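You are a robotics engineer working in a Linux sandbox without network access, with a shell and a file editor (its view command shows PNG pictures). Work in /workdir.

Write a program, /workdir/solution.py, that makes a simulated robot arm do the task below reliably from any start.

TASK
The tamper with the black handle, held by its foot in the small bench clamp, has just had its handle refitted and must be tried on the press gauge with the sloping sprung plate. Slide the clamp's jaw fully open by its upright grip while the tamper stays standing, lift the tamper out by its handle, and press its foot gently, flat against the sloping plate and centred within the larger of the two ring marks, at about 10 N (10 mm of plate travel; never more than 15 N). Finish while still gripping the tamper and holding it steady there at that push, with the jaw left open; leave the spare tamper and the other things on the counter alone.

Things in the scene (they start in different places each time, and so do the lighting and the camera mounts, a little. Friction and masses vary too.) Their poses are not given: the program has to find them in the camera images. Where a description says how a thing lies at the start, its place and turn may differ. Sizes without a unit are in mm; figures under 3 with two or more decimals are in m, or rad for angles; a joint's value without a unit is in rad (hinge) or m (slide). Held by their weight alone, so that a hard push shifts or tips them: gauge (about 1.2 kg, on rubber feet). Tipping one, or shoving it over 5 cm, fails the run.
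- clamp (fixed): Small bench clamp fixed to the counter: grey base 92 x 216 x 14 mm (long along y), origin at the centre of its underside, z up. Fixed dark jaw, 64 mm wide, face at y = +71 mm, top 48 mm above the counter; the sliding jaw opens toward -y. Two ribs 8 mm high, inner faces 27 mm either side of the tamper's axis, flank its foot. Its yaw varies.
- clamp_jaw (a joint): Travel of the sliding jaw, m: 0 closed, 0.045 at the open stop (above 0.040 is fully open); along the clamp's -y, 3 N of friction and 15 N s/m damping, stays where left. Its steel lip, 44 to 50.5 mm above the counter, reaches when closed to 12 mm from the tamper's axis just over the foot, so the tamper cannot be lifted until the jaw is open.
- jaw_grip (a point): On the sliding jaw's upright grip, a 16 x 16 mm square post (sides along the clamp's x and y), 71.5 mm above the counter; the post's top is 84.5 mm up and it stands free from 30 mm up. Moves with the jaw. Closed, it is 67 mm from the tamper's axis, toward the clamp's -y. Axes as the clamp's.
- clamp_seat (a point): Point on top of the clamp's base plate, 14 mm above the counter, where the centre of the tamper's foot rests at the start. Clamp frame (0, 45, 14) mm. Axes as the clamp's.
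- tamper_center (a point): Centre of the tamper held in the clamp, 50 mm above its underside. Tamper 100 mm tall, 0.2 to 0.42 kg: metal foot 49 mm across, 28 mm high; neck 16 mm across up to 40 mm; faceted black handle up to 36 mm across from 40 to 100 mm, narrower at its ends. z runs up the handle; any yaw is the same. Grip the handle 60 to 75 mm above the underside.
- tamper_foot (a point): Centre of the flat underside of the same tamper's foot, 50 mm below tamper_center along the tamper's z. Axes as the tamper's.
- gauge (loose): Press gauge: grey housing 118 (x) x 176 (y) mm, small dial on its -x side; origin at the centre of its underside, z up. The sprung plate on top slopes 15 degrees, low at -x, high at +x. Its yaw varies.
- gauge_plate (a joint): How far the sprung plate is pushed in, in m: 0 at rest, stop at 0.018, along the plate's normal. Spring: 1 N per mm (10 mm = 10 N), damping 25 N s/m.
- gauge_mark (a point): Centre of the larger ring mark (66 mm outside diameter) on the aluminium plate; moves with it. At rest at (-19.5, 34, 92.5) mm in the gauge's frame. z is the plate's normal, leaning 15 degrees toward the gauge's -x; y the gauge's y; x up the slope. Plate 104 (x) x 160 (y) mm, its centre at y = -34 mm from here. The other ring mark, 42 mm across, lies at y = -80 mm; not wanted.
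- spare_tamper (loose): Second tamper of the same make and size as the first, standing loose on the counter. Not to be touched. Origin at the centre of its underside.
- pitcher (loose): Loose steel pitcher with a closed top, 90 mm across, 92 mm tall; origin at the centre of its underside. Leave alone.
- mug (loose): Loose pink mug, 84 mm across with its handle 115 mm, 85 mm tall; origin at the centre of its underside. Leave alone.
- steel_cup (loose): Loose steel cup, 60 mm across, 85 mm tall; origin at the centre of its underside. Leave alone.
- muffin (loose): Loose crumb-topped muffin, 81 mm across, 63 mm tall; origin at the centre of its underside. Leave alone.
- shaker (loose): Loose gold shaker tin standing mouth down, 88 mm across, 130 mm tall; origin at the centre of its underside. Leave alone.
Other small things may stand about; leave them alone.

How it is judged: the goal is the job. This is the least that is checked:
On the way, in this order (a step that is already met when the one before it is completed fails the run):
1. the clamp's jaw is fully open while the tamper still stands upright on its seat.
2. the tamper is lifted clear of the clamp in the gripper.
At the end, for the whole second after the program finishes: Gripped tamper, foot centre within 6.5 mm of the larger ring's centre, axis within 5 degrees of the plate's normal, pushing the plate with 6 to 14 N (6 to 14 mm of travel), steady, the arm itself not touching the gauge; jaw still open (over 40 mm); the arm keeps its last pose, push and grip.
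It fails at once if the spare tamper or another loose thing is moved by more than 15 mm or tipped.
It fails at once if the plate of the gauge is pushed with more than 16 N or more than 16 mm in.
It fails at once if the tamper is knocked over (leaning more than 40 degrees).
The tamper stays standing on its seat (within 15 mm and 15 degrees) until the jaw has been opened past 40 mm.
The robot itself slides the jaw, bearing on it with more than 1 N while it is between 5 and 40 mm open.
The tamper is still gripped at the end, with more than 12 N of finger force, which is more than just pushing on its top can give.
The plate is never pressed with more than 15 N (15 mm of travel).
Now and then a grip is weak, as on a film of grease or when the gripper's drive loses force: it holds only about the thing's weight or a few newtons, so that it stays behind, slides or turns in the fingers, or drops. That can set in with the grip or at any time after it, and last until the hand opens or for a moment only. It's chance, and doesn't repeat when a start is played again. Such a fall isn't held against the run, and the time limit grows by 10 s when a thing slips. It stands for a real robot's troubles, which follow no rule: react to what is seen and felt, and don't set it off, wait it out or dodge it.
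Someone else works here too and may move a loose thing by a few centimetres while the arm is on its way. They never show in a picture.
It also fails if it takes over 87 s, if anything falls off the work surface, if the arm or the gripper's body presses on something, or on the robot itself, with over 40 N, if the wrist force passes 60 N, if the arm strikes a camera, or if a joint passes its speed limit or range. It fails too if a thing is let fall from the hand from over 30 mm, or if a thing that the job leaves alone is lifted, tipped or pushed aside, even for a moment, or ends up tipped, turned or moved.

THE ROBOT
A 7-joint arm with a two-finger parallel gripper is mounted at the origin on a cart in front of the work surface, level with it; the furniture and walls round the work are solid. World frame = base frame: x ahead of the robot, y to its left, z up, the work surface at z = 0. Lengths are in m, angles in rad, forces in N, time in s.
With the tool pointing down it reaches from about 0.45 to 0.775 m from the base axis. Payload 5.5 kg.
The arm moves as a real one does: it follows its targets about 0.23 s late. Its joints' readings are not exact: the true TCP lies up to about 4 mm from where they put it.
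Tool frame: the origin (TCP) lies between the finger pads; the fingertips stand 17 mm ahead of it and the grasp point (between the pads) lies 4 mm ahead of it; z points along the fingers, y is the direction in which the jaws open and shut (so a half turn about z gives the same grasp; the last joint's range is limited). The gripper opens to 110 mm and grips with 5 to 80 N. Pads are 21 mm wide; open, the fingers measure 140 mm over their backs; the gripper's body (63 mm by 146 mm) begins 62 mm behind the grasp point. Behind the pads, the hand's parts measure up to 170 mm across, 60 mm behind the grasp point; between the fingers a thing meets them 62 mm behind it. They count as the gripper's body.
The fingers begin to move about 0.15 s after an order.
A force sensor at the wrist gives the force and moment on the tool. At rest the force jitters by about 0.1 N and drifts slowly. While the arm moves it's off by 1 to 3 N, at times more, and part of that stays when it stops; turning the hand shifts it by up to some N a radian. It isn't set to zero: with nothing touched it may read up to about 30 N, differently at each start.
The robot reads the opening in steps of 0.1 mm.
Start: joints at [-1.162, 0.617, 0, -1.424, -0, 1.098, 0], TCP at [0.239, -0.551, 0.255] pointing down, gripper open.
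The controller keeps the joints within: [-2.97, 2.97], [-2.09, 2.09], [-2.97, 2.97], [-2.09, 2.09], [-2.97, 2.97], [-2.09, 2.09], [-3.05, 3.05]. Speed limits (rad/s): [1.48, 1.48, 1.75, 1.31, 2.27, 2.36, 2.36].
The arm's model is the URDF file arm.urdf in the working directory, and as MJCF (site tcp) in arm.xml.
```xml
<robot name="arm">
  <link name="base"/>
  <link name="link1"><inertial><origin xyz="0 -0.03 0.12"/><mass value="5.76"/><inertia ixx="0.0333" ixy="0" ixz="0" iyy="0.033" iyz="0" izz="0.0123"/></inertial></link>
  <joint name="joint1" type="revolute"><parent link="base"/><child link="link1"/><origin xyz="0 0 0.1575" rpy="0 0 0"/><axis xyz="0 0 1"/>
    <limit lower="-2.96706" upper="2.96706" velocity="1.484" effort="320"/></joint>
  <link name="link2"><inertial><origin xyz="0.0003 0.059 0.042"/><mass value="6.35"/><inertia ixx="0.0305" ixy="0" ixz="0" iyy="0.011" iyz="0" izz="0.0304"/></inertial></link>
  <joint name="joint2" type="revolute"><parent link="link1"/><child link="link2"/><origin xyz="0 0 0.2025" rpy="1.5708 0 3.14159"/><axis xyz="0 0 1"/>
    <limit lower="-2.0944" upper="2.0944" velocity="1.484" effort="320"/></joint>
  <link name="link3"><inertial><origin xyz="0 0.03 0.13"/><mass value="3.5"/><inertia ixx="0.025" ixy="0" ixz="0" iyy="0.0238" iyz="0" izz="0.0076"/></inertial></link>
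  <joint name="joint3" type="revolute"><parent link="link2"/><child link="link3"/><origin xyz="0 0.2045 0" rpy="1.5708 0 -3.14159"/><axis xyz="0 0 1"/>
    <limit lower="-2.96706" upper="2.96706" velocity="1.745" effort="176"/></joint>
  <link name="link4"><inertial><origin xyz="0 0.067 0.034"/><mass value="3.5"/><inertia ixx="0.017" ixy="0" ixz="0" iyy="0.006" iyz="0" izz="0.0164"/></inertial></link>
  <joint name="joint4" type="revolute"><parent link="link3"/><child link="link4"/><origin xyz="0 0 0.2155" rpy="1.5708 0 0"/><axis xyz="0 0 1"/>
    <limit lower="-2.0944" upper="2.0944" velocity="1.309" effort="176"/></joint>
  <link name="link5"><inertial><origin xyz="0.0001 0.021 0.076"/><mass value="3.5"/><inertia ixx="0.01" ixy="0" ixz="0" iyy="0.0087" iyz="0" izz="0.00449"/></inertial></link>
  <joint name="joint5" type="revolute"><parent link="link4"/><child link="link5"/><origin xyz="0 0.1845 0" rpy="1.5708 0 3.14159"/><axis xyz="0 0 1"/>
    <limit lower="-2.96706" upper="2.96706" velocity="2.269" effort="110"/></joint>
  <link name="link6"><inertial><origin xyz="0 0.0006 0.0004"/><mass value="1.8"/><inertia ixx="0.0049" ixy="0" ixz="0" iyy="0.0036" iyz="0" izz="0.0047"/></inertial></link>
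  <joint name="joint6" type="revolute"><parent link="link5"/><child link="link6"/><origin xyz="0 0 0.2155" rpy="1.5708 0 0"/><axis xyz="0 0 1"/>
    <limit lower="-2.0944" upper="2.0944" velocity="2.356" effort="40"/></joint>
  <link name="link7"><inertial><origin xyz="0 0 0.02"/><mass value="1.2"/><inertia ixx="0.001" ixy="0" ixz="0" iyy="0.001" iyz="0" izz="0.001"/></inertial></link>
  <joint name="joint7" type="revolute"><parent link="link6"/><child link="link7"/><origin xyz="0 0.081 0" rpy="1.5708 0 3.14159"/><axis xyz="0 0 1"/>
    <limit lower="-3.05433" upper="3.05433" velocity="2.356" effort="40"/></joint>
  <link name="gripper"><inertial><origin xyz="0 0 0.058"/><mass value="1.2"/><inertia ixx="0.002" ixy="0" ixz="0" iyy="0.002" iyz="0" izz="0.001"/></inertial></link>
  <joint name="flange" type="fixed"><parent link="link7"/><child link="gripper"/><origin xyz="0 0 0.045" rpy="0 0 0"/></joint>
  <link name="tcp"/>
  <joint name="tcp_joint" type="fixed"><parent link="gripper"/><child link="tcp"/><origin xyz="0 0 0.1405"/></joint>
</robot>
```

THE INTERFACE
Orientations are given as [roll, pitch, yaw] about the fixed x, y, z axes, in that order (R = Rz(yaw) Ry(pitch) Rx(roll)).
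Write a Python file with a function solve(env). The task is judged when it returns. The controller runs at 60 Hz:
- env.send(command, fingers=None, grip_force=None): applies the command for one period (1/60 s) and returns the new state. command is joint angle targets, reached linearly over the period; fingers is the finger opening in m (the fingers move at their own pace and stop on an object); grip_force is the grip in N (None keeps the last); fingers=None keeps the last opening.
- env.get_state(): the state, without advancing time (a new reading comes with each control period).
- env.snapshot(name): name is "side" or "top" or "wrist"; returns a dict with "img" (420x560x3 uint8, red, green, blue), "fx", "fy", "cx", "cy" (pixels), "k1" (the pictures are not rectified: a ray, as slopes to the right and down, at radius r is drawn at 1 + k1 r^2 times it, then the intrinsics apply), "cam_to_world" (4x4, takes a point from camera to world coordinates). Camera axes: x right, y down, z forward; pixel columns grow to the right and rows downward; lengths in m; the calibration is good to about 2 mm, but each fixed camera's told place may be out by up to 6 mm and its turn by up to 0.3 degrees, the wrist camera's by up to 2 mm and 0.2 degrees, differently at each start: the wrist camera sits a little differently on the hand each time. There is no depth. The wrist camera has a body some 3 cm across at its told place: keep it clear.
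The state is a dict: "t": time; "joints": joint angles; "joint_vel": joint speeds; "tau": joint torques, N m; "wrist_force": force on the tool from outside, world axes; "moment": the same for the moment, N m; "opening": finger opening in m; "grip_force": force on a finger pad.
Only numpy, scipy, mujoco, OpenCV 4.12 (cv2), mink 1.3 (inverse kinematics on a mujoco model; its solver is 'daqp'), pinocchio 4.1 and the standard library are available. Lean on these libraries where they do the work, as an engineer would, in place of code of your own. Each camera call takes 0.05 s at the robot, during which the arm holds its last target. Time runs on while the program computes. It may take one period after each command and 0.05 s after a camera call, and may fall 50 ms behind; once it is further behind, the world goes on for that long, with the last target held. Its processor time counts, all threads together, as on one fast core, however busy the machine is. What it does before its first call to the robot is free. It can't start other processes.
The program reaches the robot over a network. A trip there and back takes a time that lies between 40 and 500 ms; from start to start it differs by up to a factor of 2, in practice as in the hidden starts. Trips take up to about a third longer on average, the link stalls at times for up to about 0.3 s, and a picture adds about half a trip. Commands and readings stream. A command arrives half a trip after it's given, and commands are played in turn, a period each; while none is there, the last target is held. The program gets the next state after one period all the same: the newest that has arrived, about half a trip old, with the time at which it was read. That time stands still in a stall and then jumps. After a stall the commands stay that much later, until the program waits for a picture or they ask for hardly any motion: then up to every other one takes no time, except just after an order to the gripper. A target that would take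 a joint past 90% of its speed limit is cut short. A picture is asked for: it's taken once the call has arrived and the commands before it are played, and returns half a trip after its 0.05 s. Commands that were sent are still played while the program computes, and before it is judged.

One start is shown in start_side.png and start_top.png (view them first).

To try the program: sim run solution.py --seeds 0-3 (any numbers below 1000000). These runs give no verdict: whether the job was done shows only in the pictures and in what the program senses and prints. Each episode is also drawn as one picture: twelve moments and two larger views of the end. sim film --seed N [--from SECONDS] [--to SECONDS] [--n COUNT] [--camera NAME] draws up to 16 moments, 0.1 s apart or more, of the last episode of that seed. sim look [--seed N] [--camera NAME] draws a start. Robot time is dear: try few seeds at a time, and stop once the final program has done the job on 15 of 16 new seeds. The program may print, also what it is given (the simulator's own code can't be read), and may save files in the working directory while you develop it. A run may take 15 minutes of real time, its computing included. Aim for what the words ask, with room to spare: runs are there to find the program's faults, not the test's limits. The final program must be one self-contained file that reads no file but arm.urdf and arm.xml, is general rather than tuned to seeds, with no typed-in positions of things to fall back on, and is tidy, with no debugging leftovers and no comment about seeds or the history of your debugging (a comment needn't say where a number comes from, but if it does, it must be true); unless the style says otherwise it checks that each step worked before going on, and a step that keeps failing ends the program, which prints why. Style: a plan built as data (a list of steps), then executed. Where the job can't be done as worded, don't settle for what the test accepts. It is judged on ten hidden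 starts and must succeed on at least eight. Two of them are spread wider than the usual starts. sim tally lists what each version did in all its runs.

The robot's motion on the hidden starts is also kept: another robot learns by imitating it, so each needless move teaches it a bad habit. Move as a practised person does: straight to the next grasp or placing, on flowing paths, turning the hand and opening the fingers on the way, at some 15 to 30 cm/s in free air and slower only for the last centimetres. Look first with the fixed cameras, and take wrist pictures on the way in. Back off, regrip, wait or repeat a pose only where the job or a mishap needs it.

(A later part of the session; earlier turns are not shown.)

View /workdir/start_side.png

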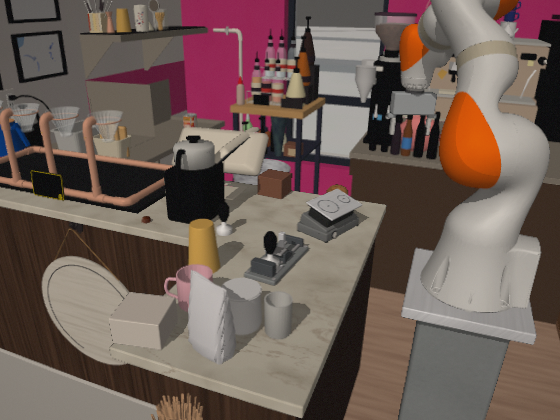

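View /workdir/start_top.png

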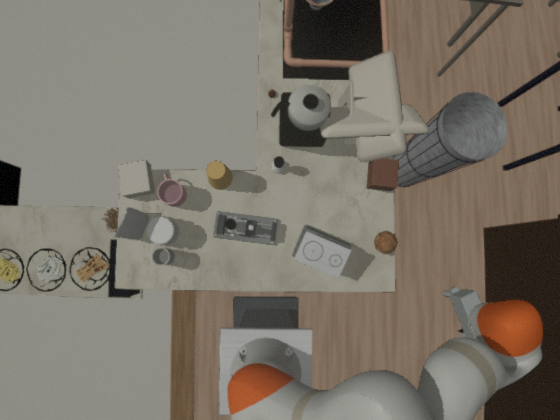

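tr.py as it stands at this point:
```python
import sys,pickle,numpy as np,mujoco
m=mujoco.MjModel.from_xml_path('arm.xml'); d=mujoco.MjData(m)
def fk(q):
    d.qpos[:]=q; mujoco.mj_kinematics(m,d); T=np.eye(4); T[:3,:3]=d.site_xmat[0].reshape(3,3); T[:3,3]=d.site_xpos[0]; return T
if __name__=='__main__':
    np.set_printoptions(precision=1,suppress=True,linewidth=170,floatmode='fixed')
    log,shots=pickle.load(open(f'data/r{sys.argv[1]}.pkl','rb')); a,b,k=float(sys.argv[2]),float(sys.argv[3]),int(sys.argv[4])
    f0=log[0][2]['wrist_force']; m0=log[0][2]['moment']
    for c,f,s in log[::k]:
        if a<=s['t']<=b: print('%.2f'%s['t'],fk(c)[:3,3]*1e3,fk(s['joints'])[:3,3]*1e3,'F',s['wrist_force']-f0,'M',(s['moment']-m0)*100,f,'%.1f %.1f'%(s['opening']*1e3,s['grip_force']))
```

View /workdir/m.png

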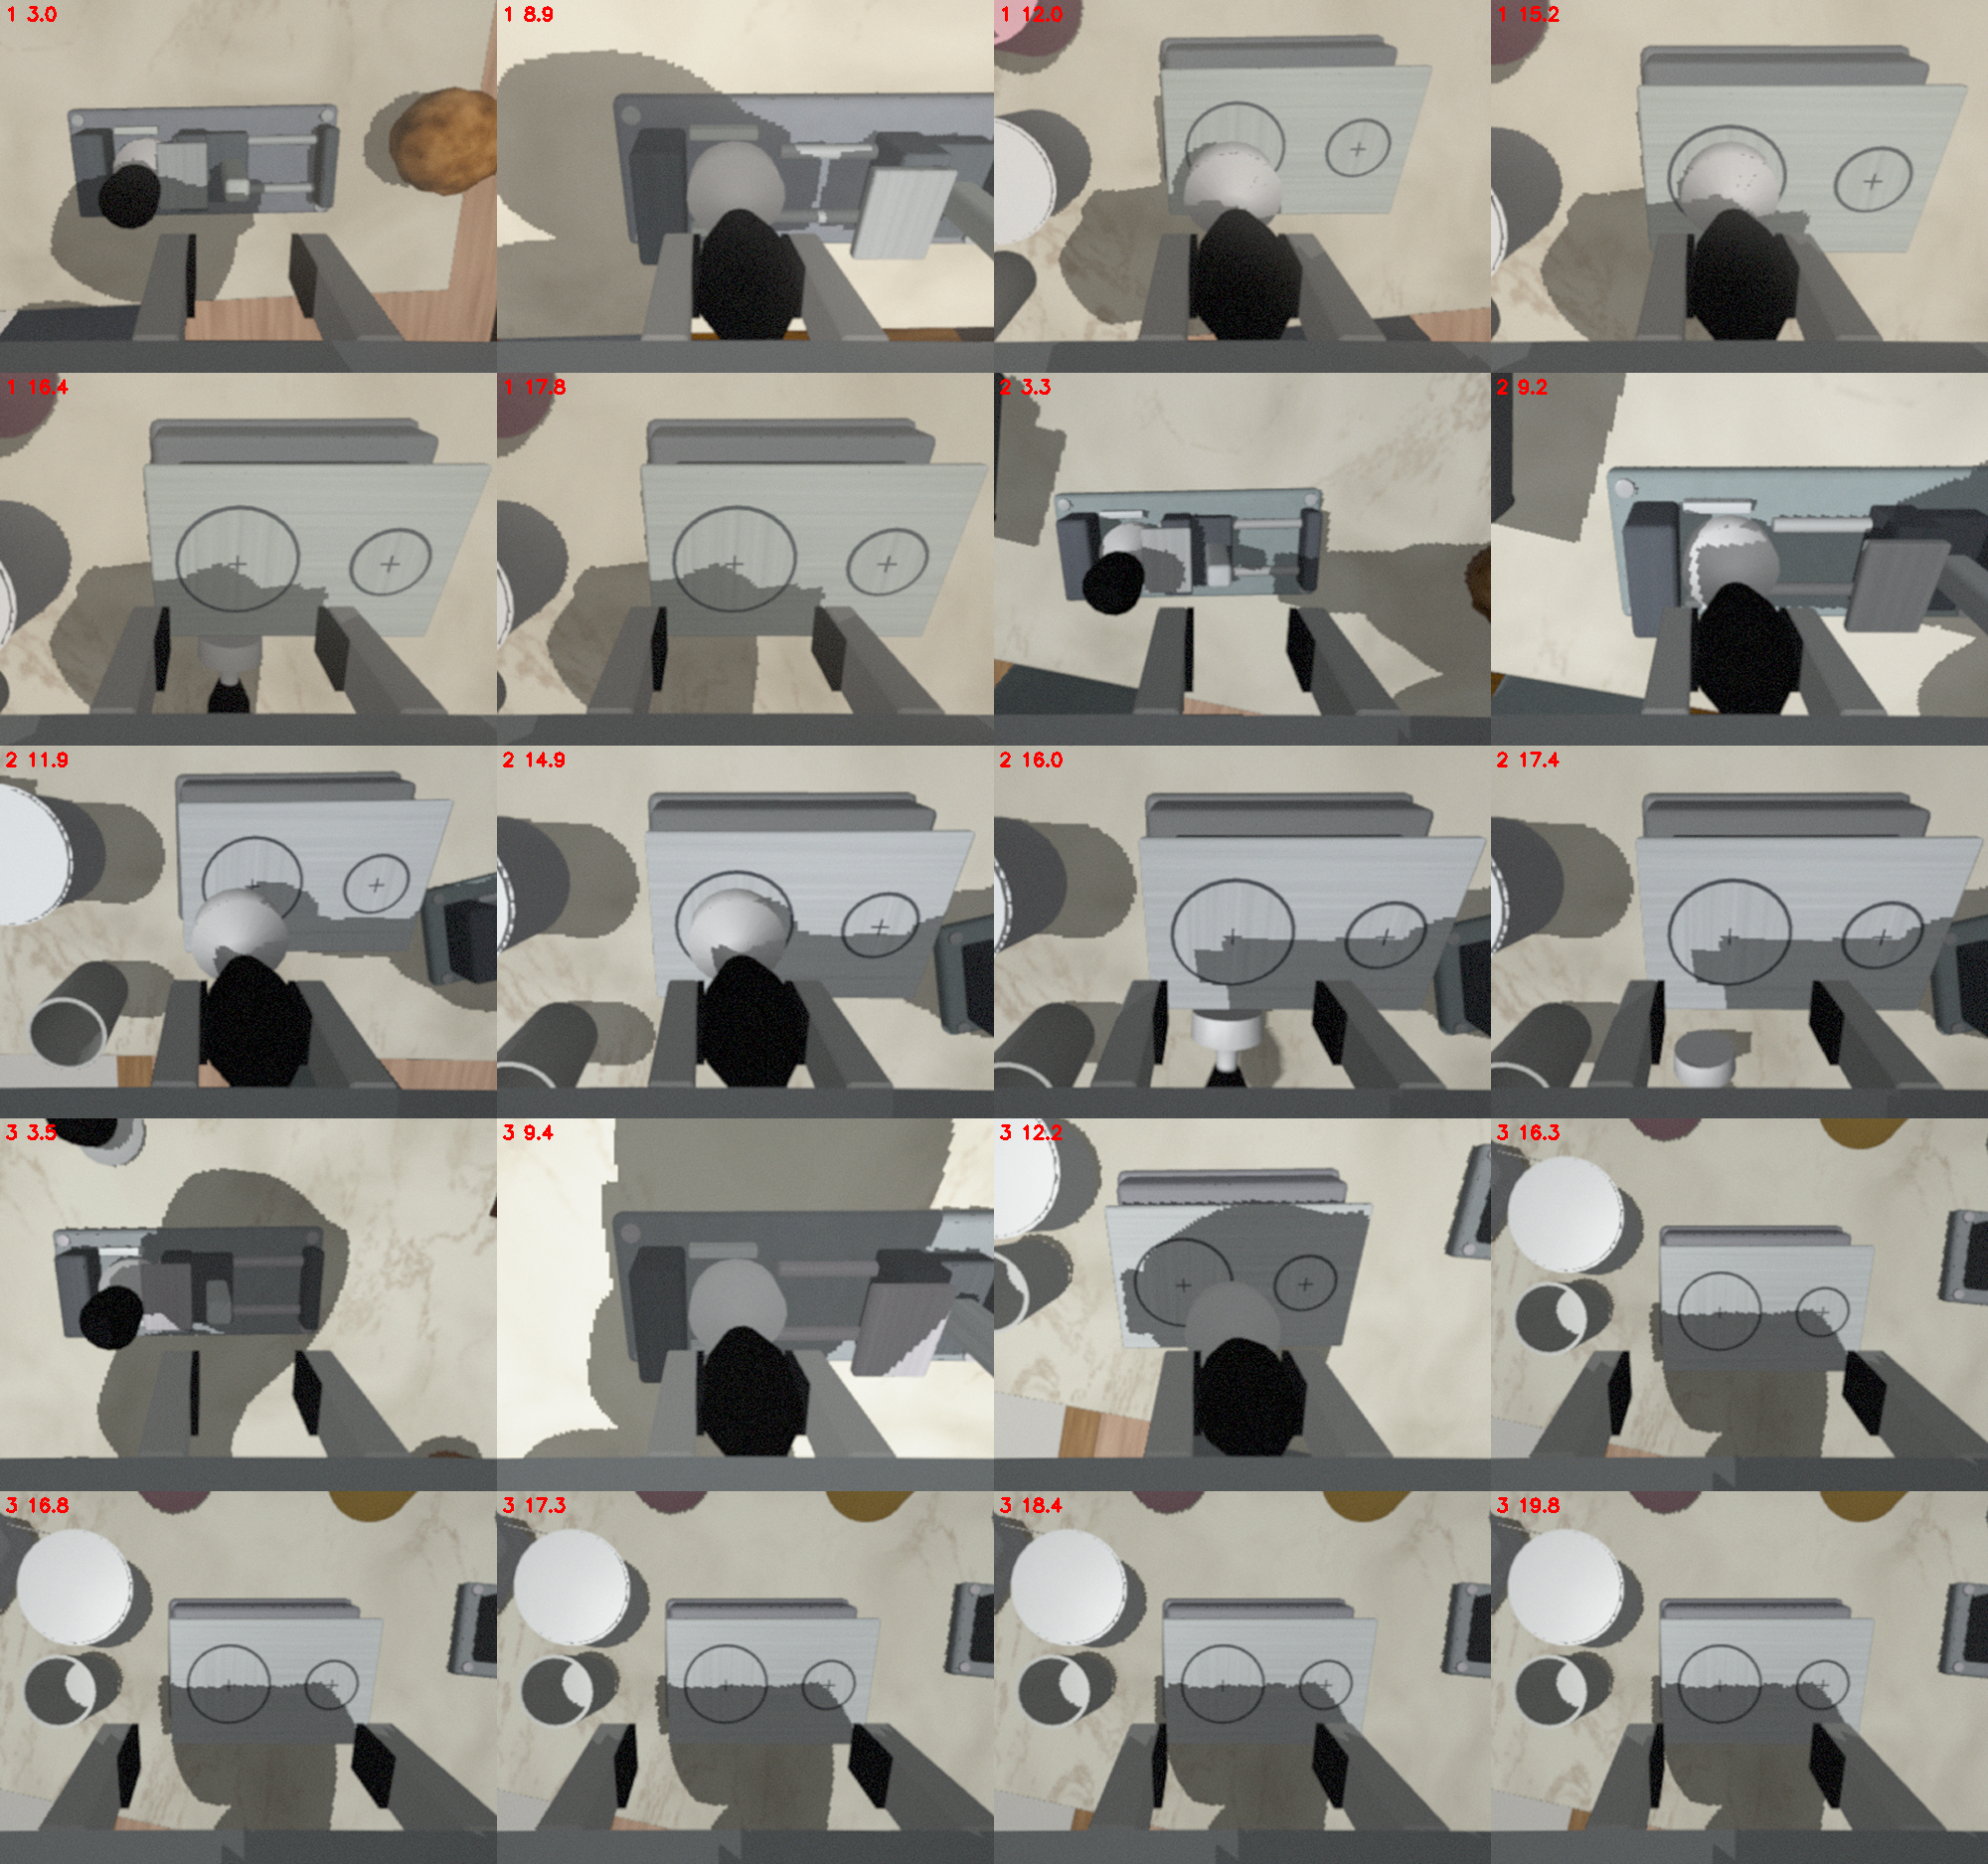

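```bash
cd /workdir; python tr.py 3 8.6 14.6 5; echo; python tr.py 2 4.3 7.0 8; python tr.py 1 8.4 14.8 10
```

```text
8.60 [551.9 -73.3  88.1] [551.9 -73.3  99.9] F [-0.3  0.1 -1.2] M [  1.5 -31.0   6.9] 0.0 61.9 0.0
8.74 [551.9 -73.3  88.1] [551.8 -73.3  91.1] F [-0.6  0.3 -1.1] M [  4.0 -30.7   7.9] 0.0 61.9 0.0
8.82 [551.9 -73.3  88.1] [551.8 -73.3  89.2] F [-0.5  0.0 -0.9] M [  2.4 -28.3   7.0] 0.0 61.9 0.0
8.91 [551.9 -73.3  88.1] [551.8 -73.3  88.4] F [-0.6 -0.0 -0.5] M [  3.1 -29.7   5.3] 0.0 61.9 0.0
8.99 [551.9 -73.3  88.1] [551.9 -73.3  88.2] F [-0.4  0.1 -0.2] M [  3.8 -27.5   7.0] 0.0 57.2 0.0
9.53 [551.9 -73.3  88.2] [551.8 -73.3  88.0] F [-0.6 -0.0 -3.5] M [  4.4 -41.0   8.4] 0.0 33.8 50.0
9.60 [551.9 -73.3  89.8] [551.8 -73.3  88.0] F [-0.6  0.0 -3.4] M [  5.2 -40.4   5.5] 0.0 33.8 50.0
9.69 [551.9 -73.3  94.1] [551.8 -73.3  88.0] F [-0.6  0.1 -3.5] M [  5.5 -40.0   7.5] 0.0 33.8 50.0
9.80 [551.9 -73.3 101.6] [551.8 -73.3  88.0] F [-0.6  0.0 -3.5] M [  5.2 -38.5   9.1] 0.0 33.8 50.0
9.86 [551.9 -73.3 113.6] [551.8 -73.3  88.0] F [-0.7  0.1 -3.6] M [  5.2 -40.5   9.0] 0.0 33.8 50.0
9.93 [551.8 -73.3 129.5] [551.8 -73.3  88.4] F [-0.7 -0.1 -3.7] M [  7.2 -39.9   6.9] 0.0 33.8 50.0
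10.02 [551.7 -73.3 146.3] [551.8 -73.3  89.9] F [-0.5  0.3 -4.3] M [  5.0 -42.1   6.9] 0.0 33.8 50.0
10.12 [551.7 -73.3 161.6] [551.8 -73.3  94.9] F [-0.7  0.2 -4.8] M [  4.4 -42.2   6.4] 0.0 33.8 50.0
10.20 [551.7 -73.3 176.6] [551.8 -73.3 101.2] F [-0.6 -0.0 -4.4] M [  4.9 -41.8   7.0] 0.0 33.8 50.0
10.28 [551.7 -73.3 191.5] [551.8 -73.3 111.1] F [-0.4 -0.8 -4.5] M [  3.1 -42.8   7.9] 0.0 33.8 50.0
10.36 [551.5 -72.6 206.1] [551.9 -73.3 122.5] F [-0.8 -0.4 -4.3] M [  5.7 -42.6   7.6] 0.0 33.8 50.0
10.44 [549.9 -64.5 216.1] [552.0 -73.3 136.5] F [-1.3 -0.4 -3.6] M [  4.2 -40.8   6.9] 0.0 33.8 50.0
10.53 [545.0 -43.5 218.1] [552.0 -73.3 150.2] F [-0.8  0.0 -3.7] M [  5.2 -40.9   8.4] 0.0 33.8 50.0
10.62 [536.9 -15.2 215.2] [552.0 -73.3 165.6] F [-0.6 -0.8 -4.2] M [  6.0 -39.4   6.9] 0.0 33.8 50.0
10.71 [527.6  11.0 213.2] [552.0 -73.2 181.4] F [ 0.3 -0.5 -3.6] M [  0.4 -42.0   8.4] 0.0 33.8 50.0
10.79 [518.4  33.6 213.0] [551.7 -71.3 195.0] F [-0.3 -2.0 -2.5] M [-13.2 -40.7   8.4] 0.0 33.8 50.0
10.84 [508.3  55.2 212.8] [550.9 -67.7 201.6] F [ 0.4 -2.8 -2.3] M [-19.7 -41.5  10.9] 0.0 33.8 50.0
10.95 [497.3  76.1 212.7] [547.0 -50.3 210.3] F [ 0.8 -2.4 -2.2] M [-16.3 -41.5  10.4] 0.0 33.8 50.0
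11.04 [485.5  96.0 212.5] [540.9 -27.4 212.5] F [-0.1 -0.6 -2.7] M [ -0.8 -36.9   8.1] 0.0 33.8 50.0
11.08 [472.9 115.1 212.4] [537.4 -16.0 212.8] F [ 0.1  0.4 -4.0] M [  0.9 -33.7   7.5] 0.0 33.8 50.0
11.21 [459.6 133.3 212.3] [525.2  18.2 213.0] F [ 0.3  0.5 -2.9] M [  2.7 -26.4   6.8] 0.0 33.8 50.0
11.28 [445.6 150.6 212.1] [516.7  38.2 212.9] F [-0.4  0.1 -3.9] M [  3.5 -22.9   7.8] 0.0 33.8 50.0
11.38 [431.9 166.1 211.4] [505.2  61.9 212.8] F [-0.1  0.5 -3.1] M [  3.1 -14.6   5.4] 0.0 33.8 50.0
11.43 [424.3 175.3 207.4] [499.5  72.7 212.7] F [ 0.0 -0.1 -3.2] M [  0.1 -15.3   7.9] 0.0 33.8 50.0
11.49 [424.9 176.5 202.4] [492.3  85.3 212.6] F [-0.5 -0.3 -3.5] M [ -1.1 -12.0   5.4] 0.0 33.8 50.0
11.61 [428.4 173.6 200.4] [476.1 110.8 212.4] F [ 0.3  0.2 -3.8] M [-0.2 -4.9  7.1] 0.0 33.8 50.0
11.72 [429.6 172.0 201.6] [459.4 133.9 212.2] F [-0.7  1.0 -3.4] M [2.8 2.2 6.6] 0.0 33.8 50.0
11.79 [429.4 171.9 202.3] [447.9 148.4 211.5] F [-2.3  1.6 -3.2] M [10.5 13.4  7.2] 0.0 33.8 50.0
12.43 [429.2 172.3 202.0] [429.3 171.9 202.2] F [-0.4 -0.1 -3.6] M [-3.4 11.5  6.3] 0.0 33.8 50.0
12.50 [427.8 175.1 199.5] [429.3 171.9 202.2] F [-0.4 -0.1 -3.4] M [-4.3 11.1  7.3] 0.0 33.8 50.0
12.61 [424.6 181.6 194.1] [429.3 171.9 202.2] F [-0.4 -0.0 -3.6] M [-4.2 10.7  7.7] 0.0 33.8 50.0
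12.68 [421.2 190.6 188.0] [429.3 171.9 202.2] F [-0.4 -0.2 -3.6] M [-4.3 11.2  7.1] 0.0 33.8 50.0
12.78 [421.2 199.3 183.4] [429.3 172.1 202.1] F [ 0.1 -0.4 -3.2] M [-9.2 10.9  9.1] 0.0 33.8 50.0
12.86 [423.8 203.6 180.3] [428.8 173.2 201.1] F [ 0.1 -0.3 -3.1] M [-7.9  9.7  7.1] 0.0 33.8 50.0
12.89 [425.8 203.1 178.0] [428.5 174.0 200.3] F [ 0.8 -0.7 -3.1] M [-9.4 11.0  7.1] 0.0 33.8 50.0
12.99 [426.2 201.2 175.8] [426.6 178.1 196.5] F [ 0.4 -0.6 -2.8] M [-11.9  18.9   5.9] 0.0 33.8 50.0
13.12 [426.6 200.9 173.3] [424.0 186.9 189.8] F [-1.5 -0.5 -3.8] M [-10.5  41.3   7.0] 0.0 33.8 50.0
13.18 [427.1 201.0 170.9] [423.5 191.4 186.9] F [-1.3  0.4 -4.0] M [-7.1 46.7  9.8] 0.0 33.8 50.0
13.28 [427.6 201.1 168.4] [424.1 197.7 182.5] F [-1.2  0.3 -3.7] M [-3.1 48.1  9.0] 0.0 33.8 50.0
13.37 [428.2 201.2 165.9] [424.9 199.8 179.8] F [-0.5  0.2 -3.4] M [-7.1 49.0  8.5] 0.0 33.8 50.0
13.44 [428.7 201.3 163.4] [425.5 200.4 177.5] F [-0.4  0.1 -3.5] M [-10.3  48.1   7.4] 0.0 33.8 50.0
13.53 [429.1 201.3 161.2] [426.1 200.7 174.7] F [-0.6 -0.1 -3.8] M [-12.1  46.6   5.3] 0.0 33.8 50.0
13.61 [429.4 201.4 160.0] [426.6 200.8 172.5] F [-0.5 -0.1 -4.0] M [-10.6  47.3   6.2] 0.0 33.8 50.0
13.69 [429.4 201.4 160.1] [427.2 200.9 170.0] F [-0.6 -0.1 -3.3] M [-12.4  48.3   6.2] 0.0 33.8 50.0
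13.78 [429.3 201.4 160.6] [427.8 201.1 167.3] F [-0.7 -0.3 -3.0] M [-12.1  48.4   7.5] 0.0 33.8 50.0
13.86 [429.2 201.4 160.7] [428.2 201.1 165.1] F [-0.9 -0.4 -2.6] M [-10.9  50.9   7.8] 0.0 33.8 50.0
13.94 [429.2 201.4 160.7] [428.6 201.2 163.0] F [-1.7 -0.0 -0.9] M [-10.5  53.1   8.1] 0.062 33.8 50.0
14.03 [429.2 201.4 160.7] [428.9 201.3 161.6] F [-2.2 -0.1  0.2] M [-11.6  57.5   7.6] 0.062 33.8 49.9
14.11 [429.2 201.4 160.7] [429.1 201.3 161.0] F [-2.3 -0.0  0.5] M [-11.3  59.2   6.6] 0.062 33.8 49.9
14.18 [429.2 201.4 160.7] [429.1 201.3 160.8] F [-2.5 -0.1  0.9] M [-12.5  60.1   7.1] 0.062 33.8 49.9
14.28 [429.2 201.4 160.7] [429.2 201.4 160.7] F [-0.5  0.2 -0.3] M [-8.7 33.3  5.5] 0.062 42.9 0.0
14.34 [429.1 201.3 162.1] [429.2 201.4 160.7] F [-0.5  0.2 -0.3] M [-10.2  32.7   6.5] 0.062 57.1 0.0
14.43 [428.6 201.0 170.0] [429.2 201.4 160.7] F [-0.4  0.2 -0.2] M [-9.2 32.1  6.9] 0.062 61.2 0.0
14.53 [427.1 200.3 185.2] [429.2 201.4 160.7] F [-0.6  0.1 -0.3] M [-7.3 34.8  6.5] 0.062 61.9 0.0

4.36 [ 435.4 -127.2   76.0] [ 435.6 -127.2   94.8] F [-0.5  0.3 -1.2] M [-28.1 -40.7  12.3] 0.04 40.0 0.0
4.49 [ 435.4 -127.2   76.5] [ 435.4 -127.2   83.0] F [-0.3  0.9 -0.4] M [-29.5 -42.3  11.1] 0.0 40.0 0.0
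4.62 [ 435.4 -127.2   76.5] [ 435.4 -127.2   78.0] F [ 0.1  0.3 -0.1] M [-30.5 -42.1  11.6] 0.0 40.0 0.0
4.73 [ 435.4 -127.2   76.5] [ 435.4 -127.2   76.7] F [0.2 0.4 0.3] M [-27.3 -41.0  11.0] 0.0 40.0 0.0
4.73 [ 435.4 -127.2   76.5] [ 435.4 -127.2   76.7] F [0.2 0.4 0.3] M [-27.3 -41.0  11.0] 0.0 40.0 0.0
5.03 [ 435.5 -127.4   76.5] [ 435.5 -127.3   76.5] F [ 0.6 -1.8 -0.4] M [-58.0 -46.5   7.5] 0.0 16.0 10.0
5.17 [ 436.8 -131.9   76.5] [ 435.5 -127.3   76.5] F [ 0.5 -1.8 -0.7] M [-59.0 -47.8   9.4] 0.0 16.0 10.0
5.28 [ 439.3 -140.9   76.5] [ 435.5 -127.3   76.5] F [ 0.5 -1.8 -0.6] M [-59.4 -46.9   9.7] 0.0 16.0 10.0
5.42 [ 441.5 -148.9   76.5] [ 435.5 -127.3   76.5] F [ 0.3 -0.9 -0.5] M [-41.5 -46.0   9.0] 0.0 16.0 10.0
5.56 [ 443.6 -156.5   76.5] [ 435.7 -128.2   76.5] F [-1.6  4.4  2.3] M [ 47.4 -19.3   6.3] 0.0 16.0 10.0
5.70 [ 445.8 -164.2   76.5] [ 437.1 -133.3   76.5] F [-1.9  4.2  3.1] M [52.6 -4.2  6.2] 0.0 16.0 10.0
5.80 [ 447.8 -171.4   76.5] [ 438.6 -138.7   76.5] F [-2.4  3.9  3.4] M [48.1  3.3  6.8] 0.0 16.0 10.0
5.94 [ 448.5 -173.8   76.5] [ 440.8 -146.7   76.5] F [-3.3  3.6  4.1] M [44.9 14.5  9.1] 0.0 16.0 10.0
6.08 [ 448.1 -172.4   76.5] [ 442.9 -154.4   76.5] F [-4.0  3.6  5.2] M [44.5 23.7 12.6] 0.0 16.0 10.0
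6.22 [ 448.1 -172.3   76.5] [ 445.3 -163.0   76.5] F [-4.1  3.2  5.4] M [36.9 36.4  8.6] 0.0 16.0 10.0
6.37 [ 448.1 -172.3   76.5] [ 447.1 -169.4   76.5] F [-3.9  2.6  5.0] M [29.6 32.3 10.2] 0.0 16.0 10.0
6.49 [ 448.1 -172.3   76.6] [ 447.4 -170.8   76.5] F [-6.5 17.5 11.7] M [316.3  75.0  16.1] 0.04 16.0 10.0
6.62 [ 448.1 -172.3   83.6] [ 447.5 -170.9   76.4] F [-7.3 19.1 12.8] M [348.6  85.4  16.5] 0.04 16.1 10.0
6.76 [ 448.0 -172.2  108.2] [ 447.9 -171.7   76.5] F [ 1.3 -0.1 -0.1] M [-33.4 -49.0  11.9] 0.04 23.1 0.0
6.86 [ 447.8 -172.2  134.5] [ 448.1 -172.2   76.8] F [ 0.1  0.5 -0.0] M [-27.7 -40.9  12.5] 0.04 37.9 0.0
8.97 [ 416.0 -177.5   87.5] [ 416.0 -177.5   87.6] F [0.3 1.1 0.6] M [ 24.1 -33.6  26.7] 0.0 33.9 49.8
9.12 [ 416.0 -177.5   91.6] [ 416.0 -177.5   87.6] F [0.3 1.1 0.6] M [ 24.2 -33.4  25.0] 0.0 33.9 49.8
9.31 [ 416.0 -177.5  107.6] [ 416.0 -177.5   87.6] F [0.4 1.1 0.3] M [ 23.5 -34.0  26.4] 0.0 33.9 49.8
9.47 [ 415.9 -177.4  138.6] [ 415.9 -177.5   88.6] F [ 0.6  1.0 -3.1] M [ 13.3 -51.9  26.6] 0.0 33.9 49.9
9.64 [ 415.8 -177.4  169.0] [ 415.9 -177.5   95.2] F [ 0.6  0.8 -4.3] M [ 14.5 -50.3  24.3] 0.0 33.9 49.9
9.81 [ 415.8 -177.4  198.5] [ 416.0 -177.5  113.5] F [ 1.0  0.6 -3.3] M [ 14.6 -52.5  24.7] 0.0 33.9 49.9
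9.97 [ 422.5 -164.6  218.6] [ 416.2 -177.6  141.2] F [ 0.5  1.1 -3.4] M [ 13.5 -48.3  25.5] 0.0 33.9 49.9
10.12 [ 443.5 -117.6  215.1] [ 416.2 -177.6  167.6] F [ 1.0  0.9 -2.4] M [ 14.1 -49.3  24.9] 0.0 33.9 49.9
10.26 [458.0 -71.5 214.0] [ 416.6 -177.0  190.6] F [ 0.6 -0.5 -1.4] M [  4.2 -44.0  27.3] 0.0 33.9 49.9
10.45 [467.4 -25.2 213.8] [ 426.1 -158.6  211.1] F [ 0.0 -1.4 -0.4] M [ -4.1 -39.0  28.5] 0.0 33.9 49.9
10.60 [472.1  22.3 213.6] [ 440.9 -124.3  213.7] F [ 1.9  0.5 -2.8] M [  8.3 -44.3  25.7] 0.0 33.9 49.9
10.81 [471.9  70.4 213.4] [458.5 -69.0 213.8] F [ 0.5  1.3 -3.0] M [ 10.4 -37.5  25.3] 0.0 33.9 49.9
10.96 [466.8 118.8 213.2] [467.0 -27.4 213.6] F [ 1.1  1.0 -1.4] M [  9.4 -30.5  25.0] 0.0 33.9 49.9
11.13 [456.8 166.8 213.0] [472.0  21.3 213.5] F [ 1.0  0.9 -2.8] M [  9.0 -21.9  24.5] 0.0 33.9 49.9
11.30 [450.2 195.1 206.2] [472.0  68.5 213.3] F [ 0.7  1.5 -2.4] M [  7.6 -17.7  25.1] 0.0 33.9 49.9
11.45 [453.5 188.3 201.6] [467.8 111.7 213.1] F [ 1.3  0.4 -2.9] M [  8.7 -11.0  24.0] 0.0 33.9 49.9
12.07 [453.3 187.5 203.3] [453.2 187.4 203.2] F [ 0.7  0.6 -2.6] M [ 8.3  5.3 25.4] 0.0 33.9 49.9
12.24 [455.0 184.5 196.4] [453.3 187.4 203.2] F [ 0.6  0.6 -2.5] M [ 6.8  3.1 23.6] 0.0 33.9 49.9
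12.38 [458.9 178.1 179.4] [453.3 187.4 203.2] F [ 0.6  0.6 -2.5] M [ 7.8  5.4 25.0] 0.0 33.9 49.9
12.54 [461.3 178.6 170.8] [453.7 186.8 201.8] F [ 0.1  1.3 -1.3] M [11.9  6.0 23.6] 0.0 33.9 49.9
12.73 [463.2 178.7 164.0] [456.3 182.2 190.4] F [ 0.4  0.4 -1.9] M [ 7.1  1.2 24.2] 0.0 33.9 49.9
12.90 [464.1 178.6 160.7] [459.2 179.3 179.0] F [ 1.3  0.9 -2.8] M [ 4.8  1.6 23.0] 0.0 33.9 49.9
13.07 [464.7 178.5 158.2] [461.5 178.8 169.8] F [ 0.6  1.2 -2.7] M [ 8.2  0.2 23.5] 0.0 33.9 49.9
13.22 [464.7 178.5 158.2] [462.9 178.7 164.8] F [ 0.8  0.7 -2.3] M [ 7.6  0.1 23.7] 0.0 33.9 49.9
13.39 [464.7 178.5 158.3] [463.9 178.5 160.7] F [-0.6  0.8 -0.1] M [ 2.6 21.3 23.2] 0.0 33.9 49.8
13.53 [464.9 178.5 157.4] [464.4 178.5 159.0] F [-1.2  0.6  1.5] M [ 2.4 30.7 23.8] 0.0 33.9 49.8
13.74 [465.9 178.4 153.9] [464.5 178.5 158.4] F [-1.3  0.3  2.1] M [-1.9 35.5 23.8] 0.0 33.9 49.8
13.88 [466.0 178.4 153.3] [464.6 178.5 158.1] F [-1.6  0.2  2.4] M [-2.7 37.7 22.0] 0.0 33.9 49.8
14.07 [466.0 178.4 153.6] [465.0 178.5 156.7] F [-2.4  0.0  4.0] M [-7.5 48.5 22.2] 0.0 33.9 49.8
14.23 [465.9 178.4 153.8] [465.5 178.4 154.6] F [-3.1 -0.0  5.8] M [-10.3  60.9  21.7] 0.0 33.9 49.7
14.40 [465.9 178.4 153.7] [465.7 178.4 153.8] F [-3.5 -0.1  6.2] M [-12.1  65.4  23.7] 0.0 33.9 49.7
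14.57 [466.0 178.4 153.4] [465.8 178.4 153.8] F [-3.6 -0.1  6.3] M [-11.9  65.8  22.0] 0.0 33.9 49.7
14.74 [466.0 178.4 153.4] [465.8 178.4 153.8] F [-3.6 -0.2  6.4] M [-9.8 65.5 21.8] 0.0 33.9 49.7
```

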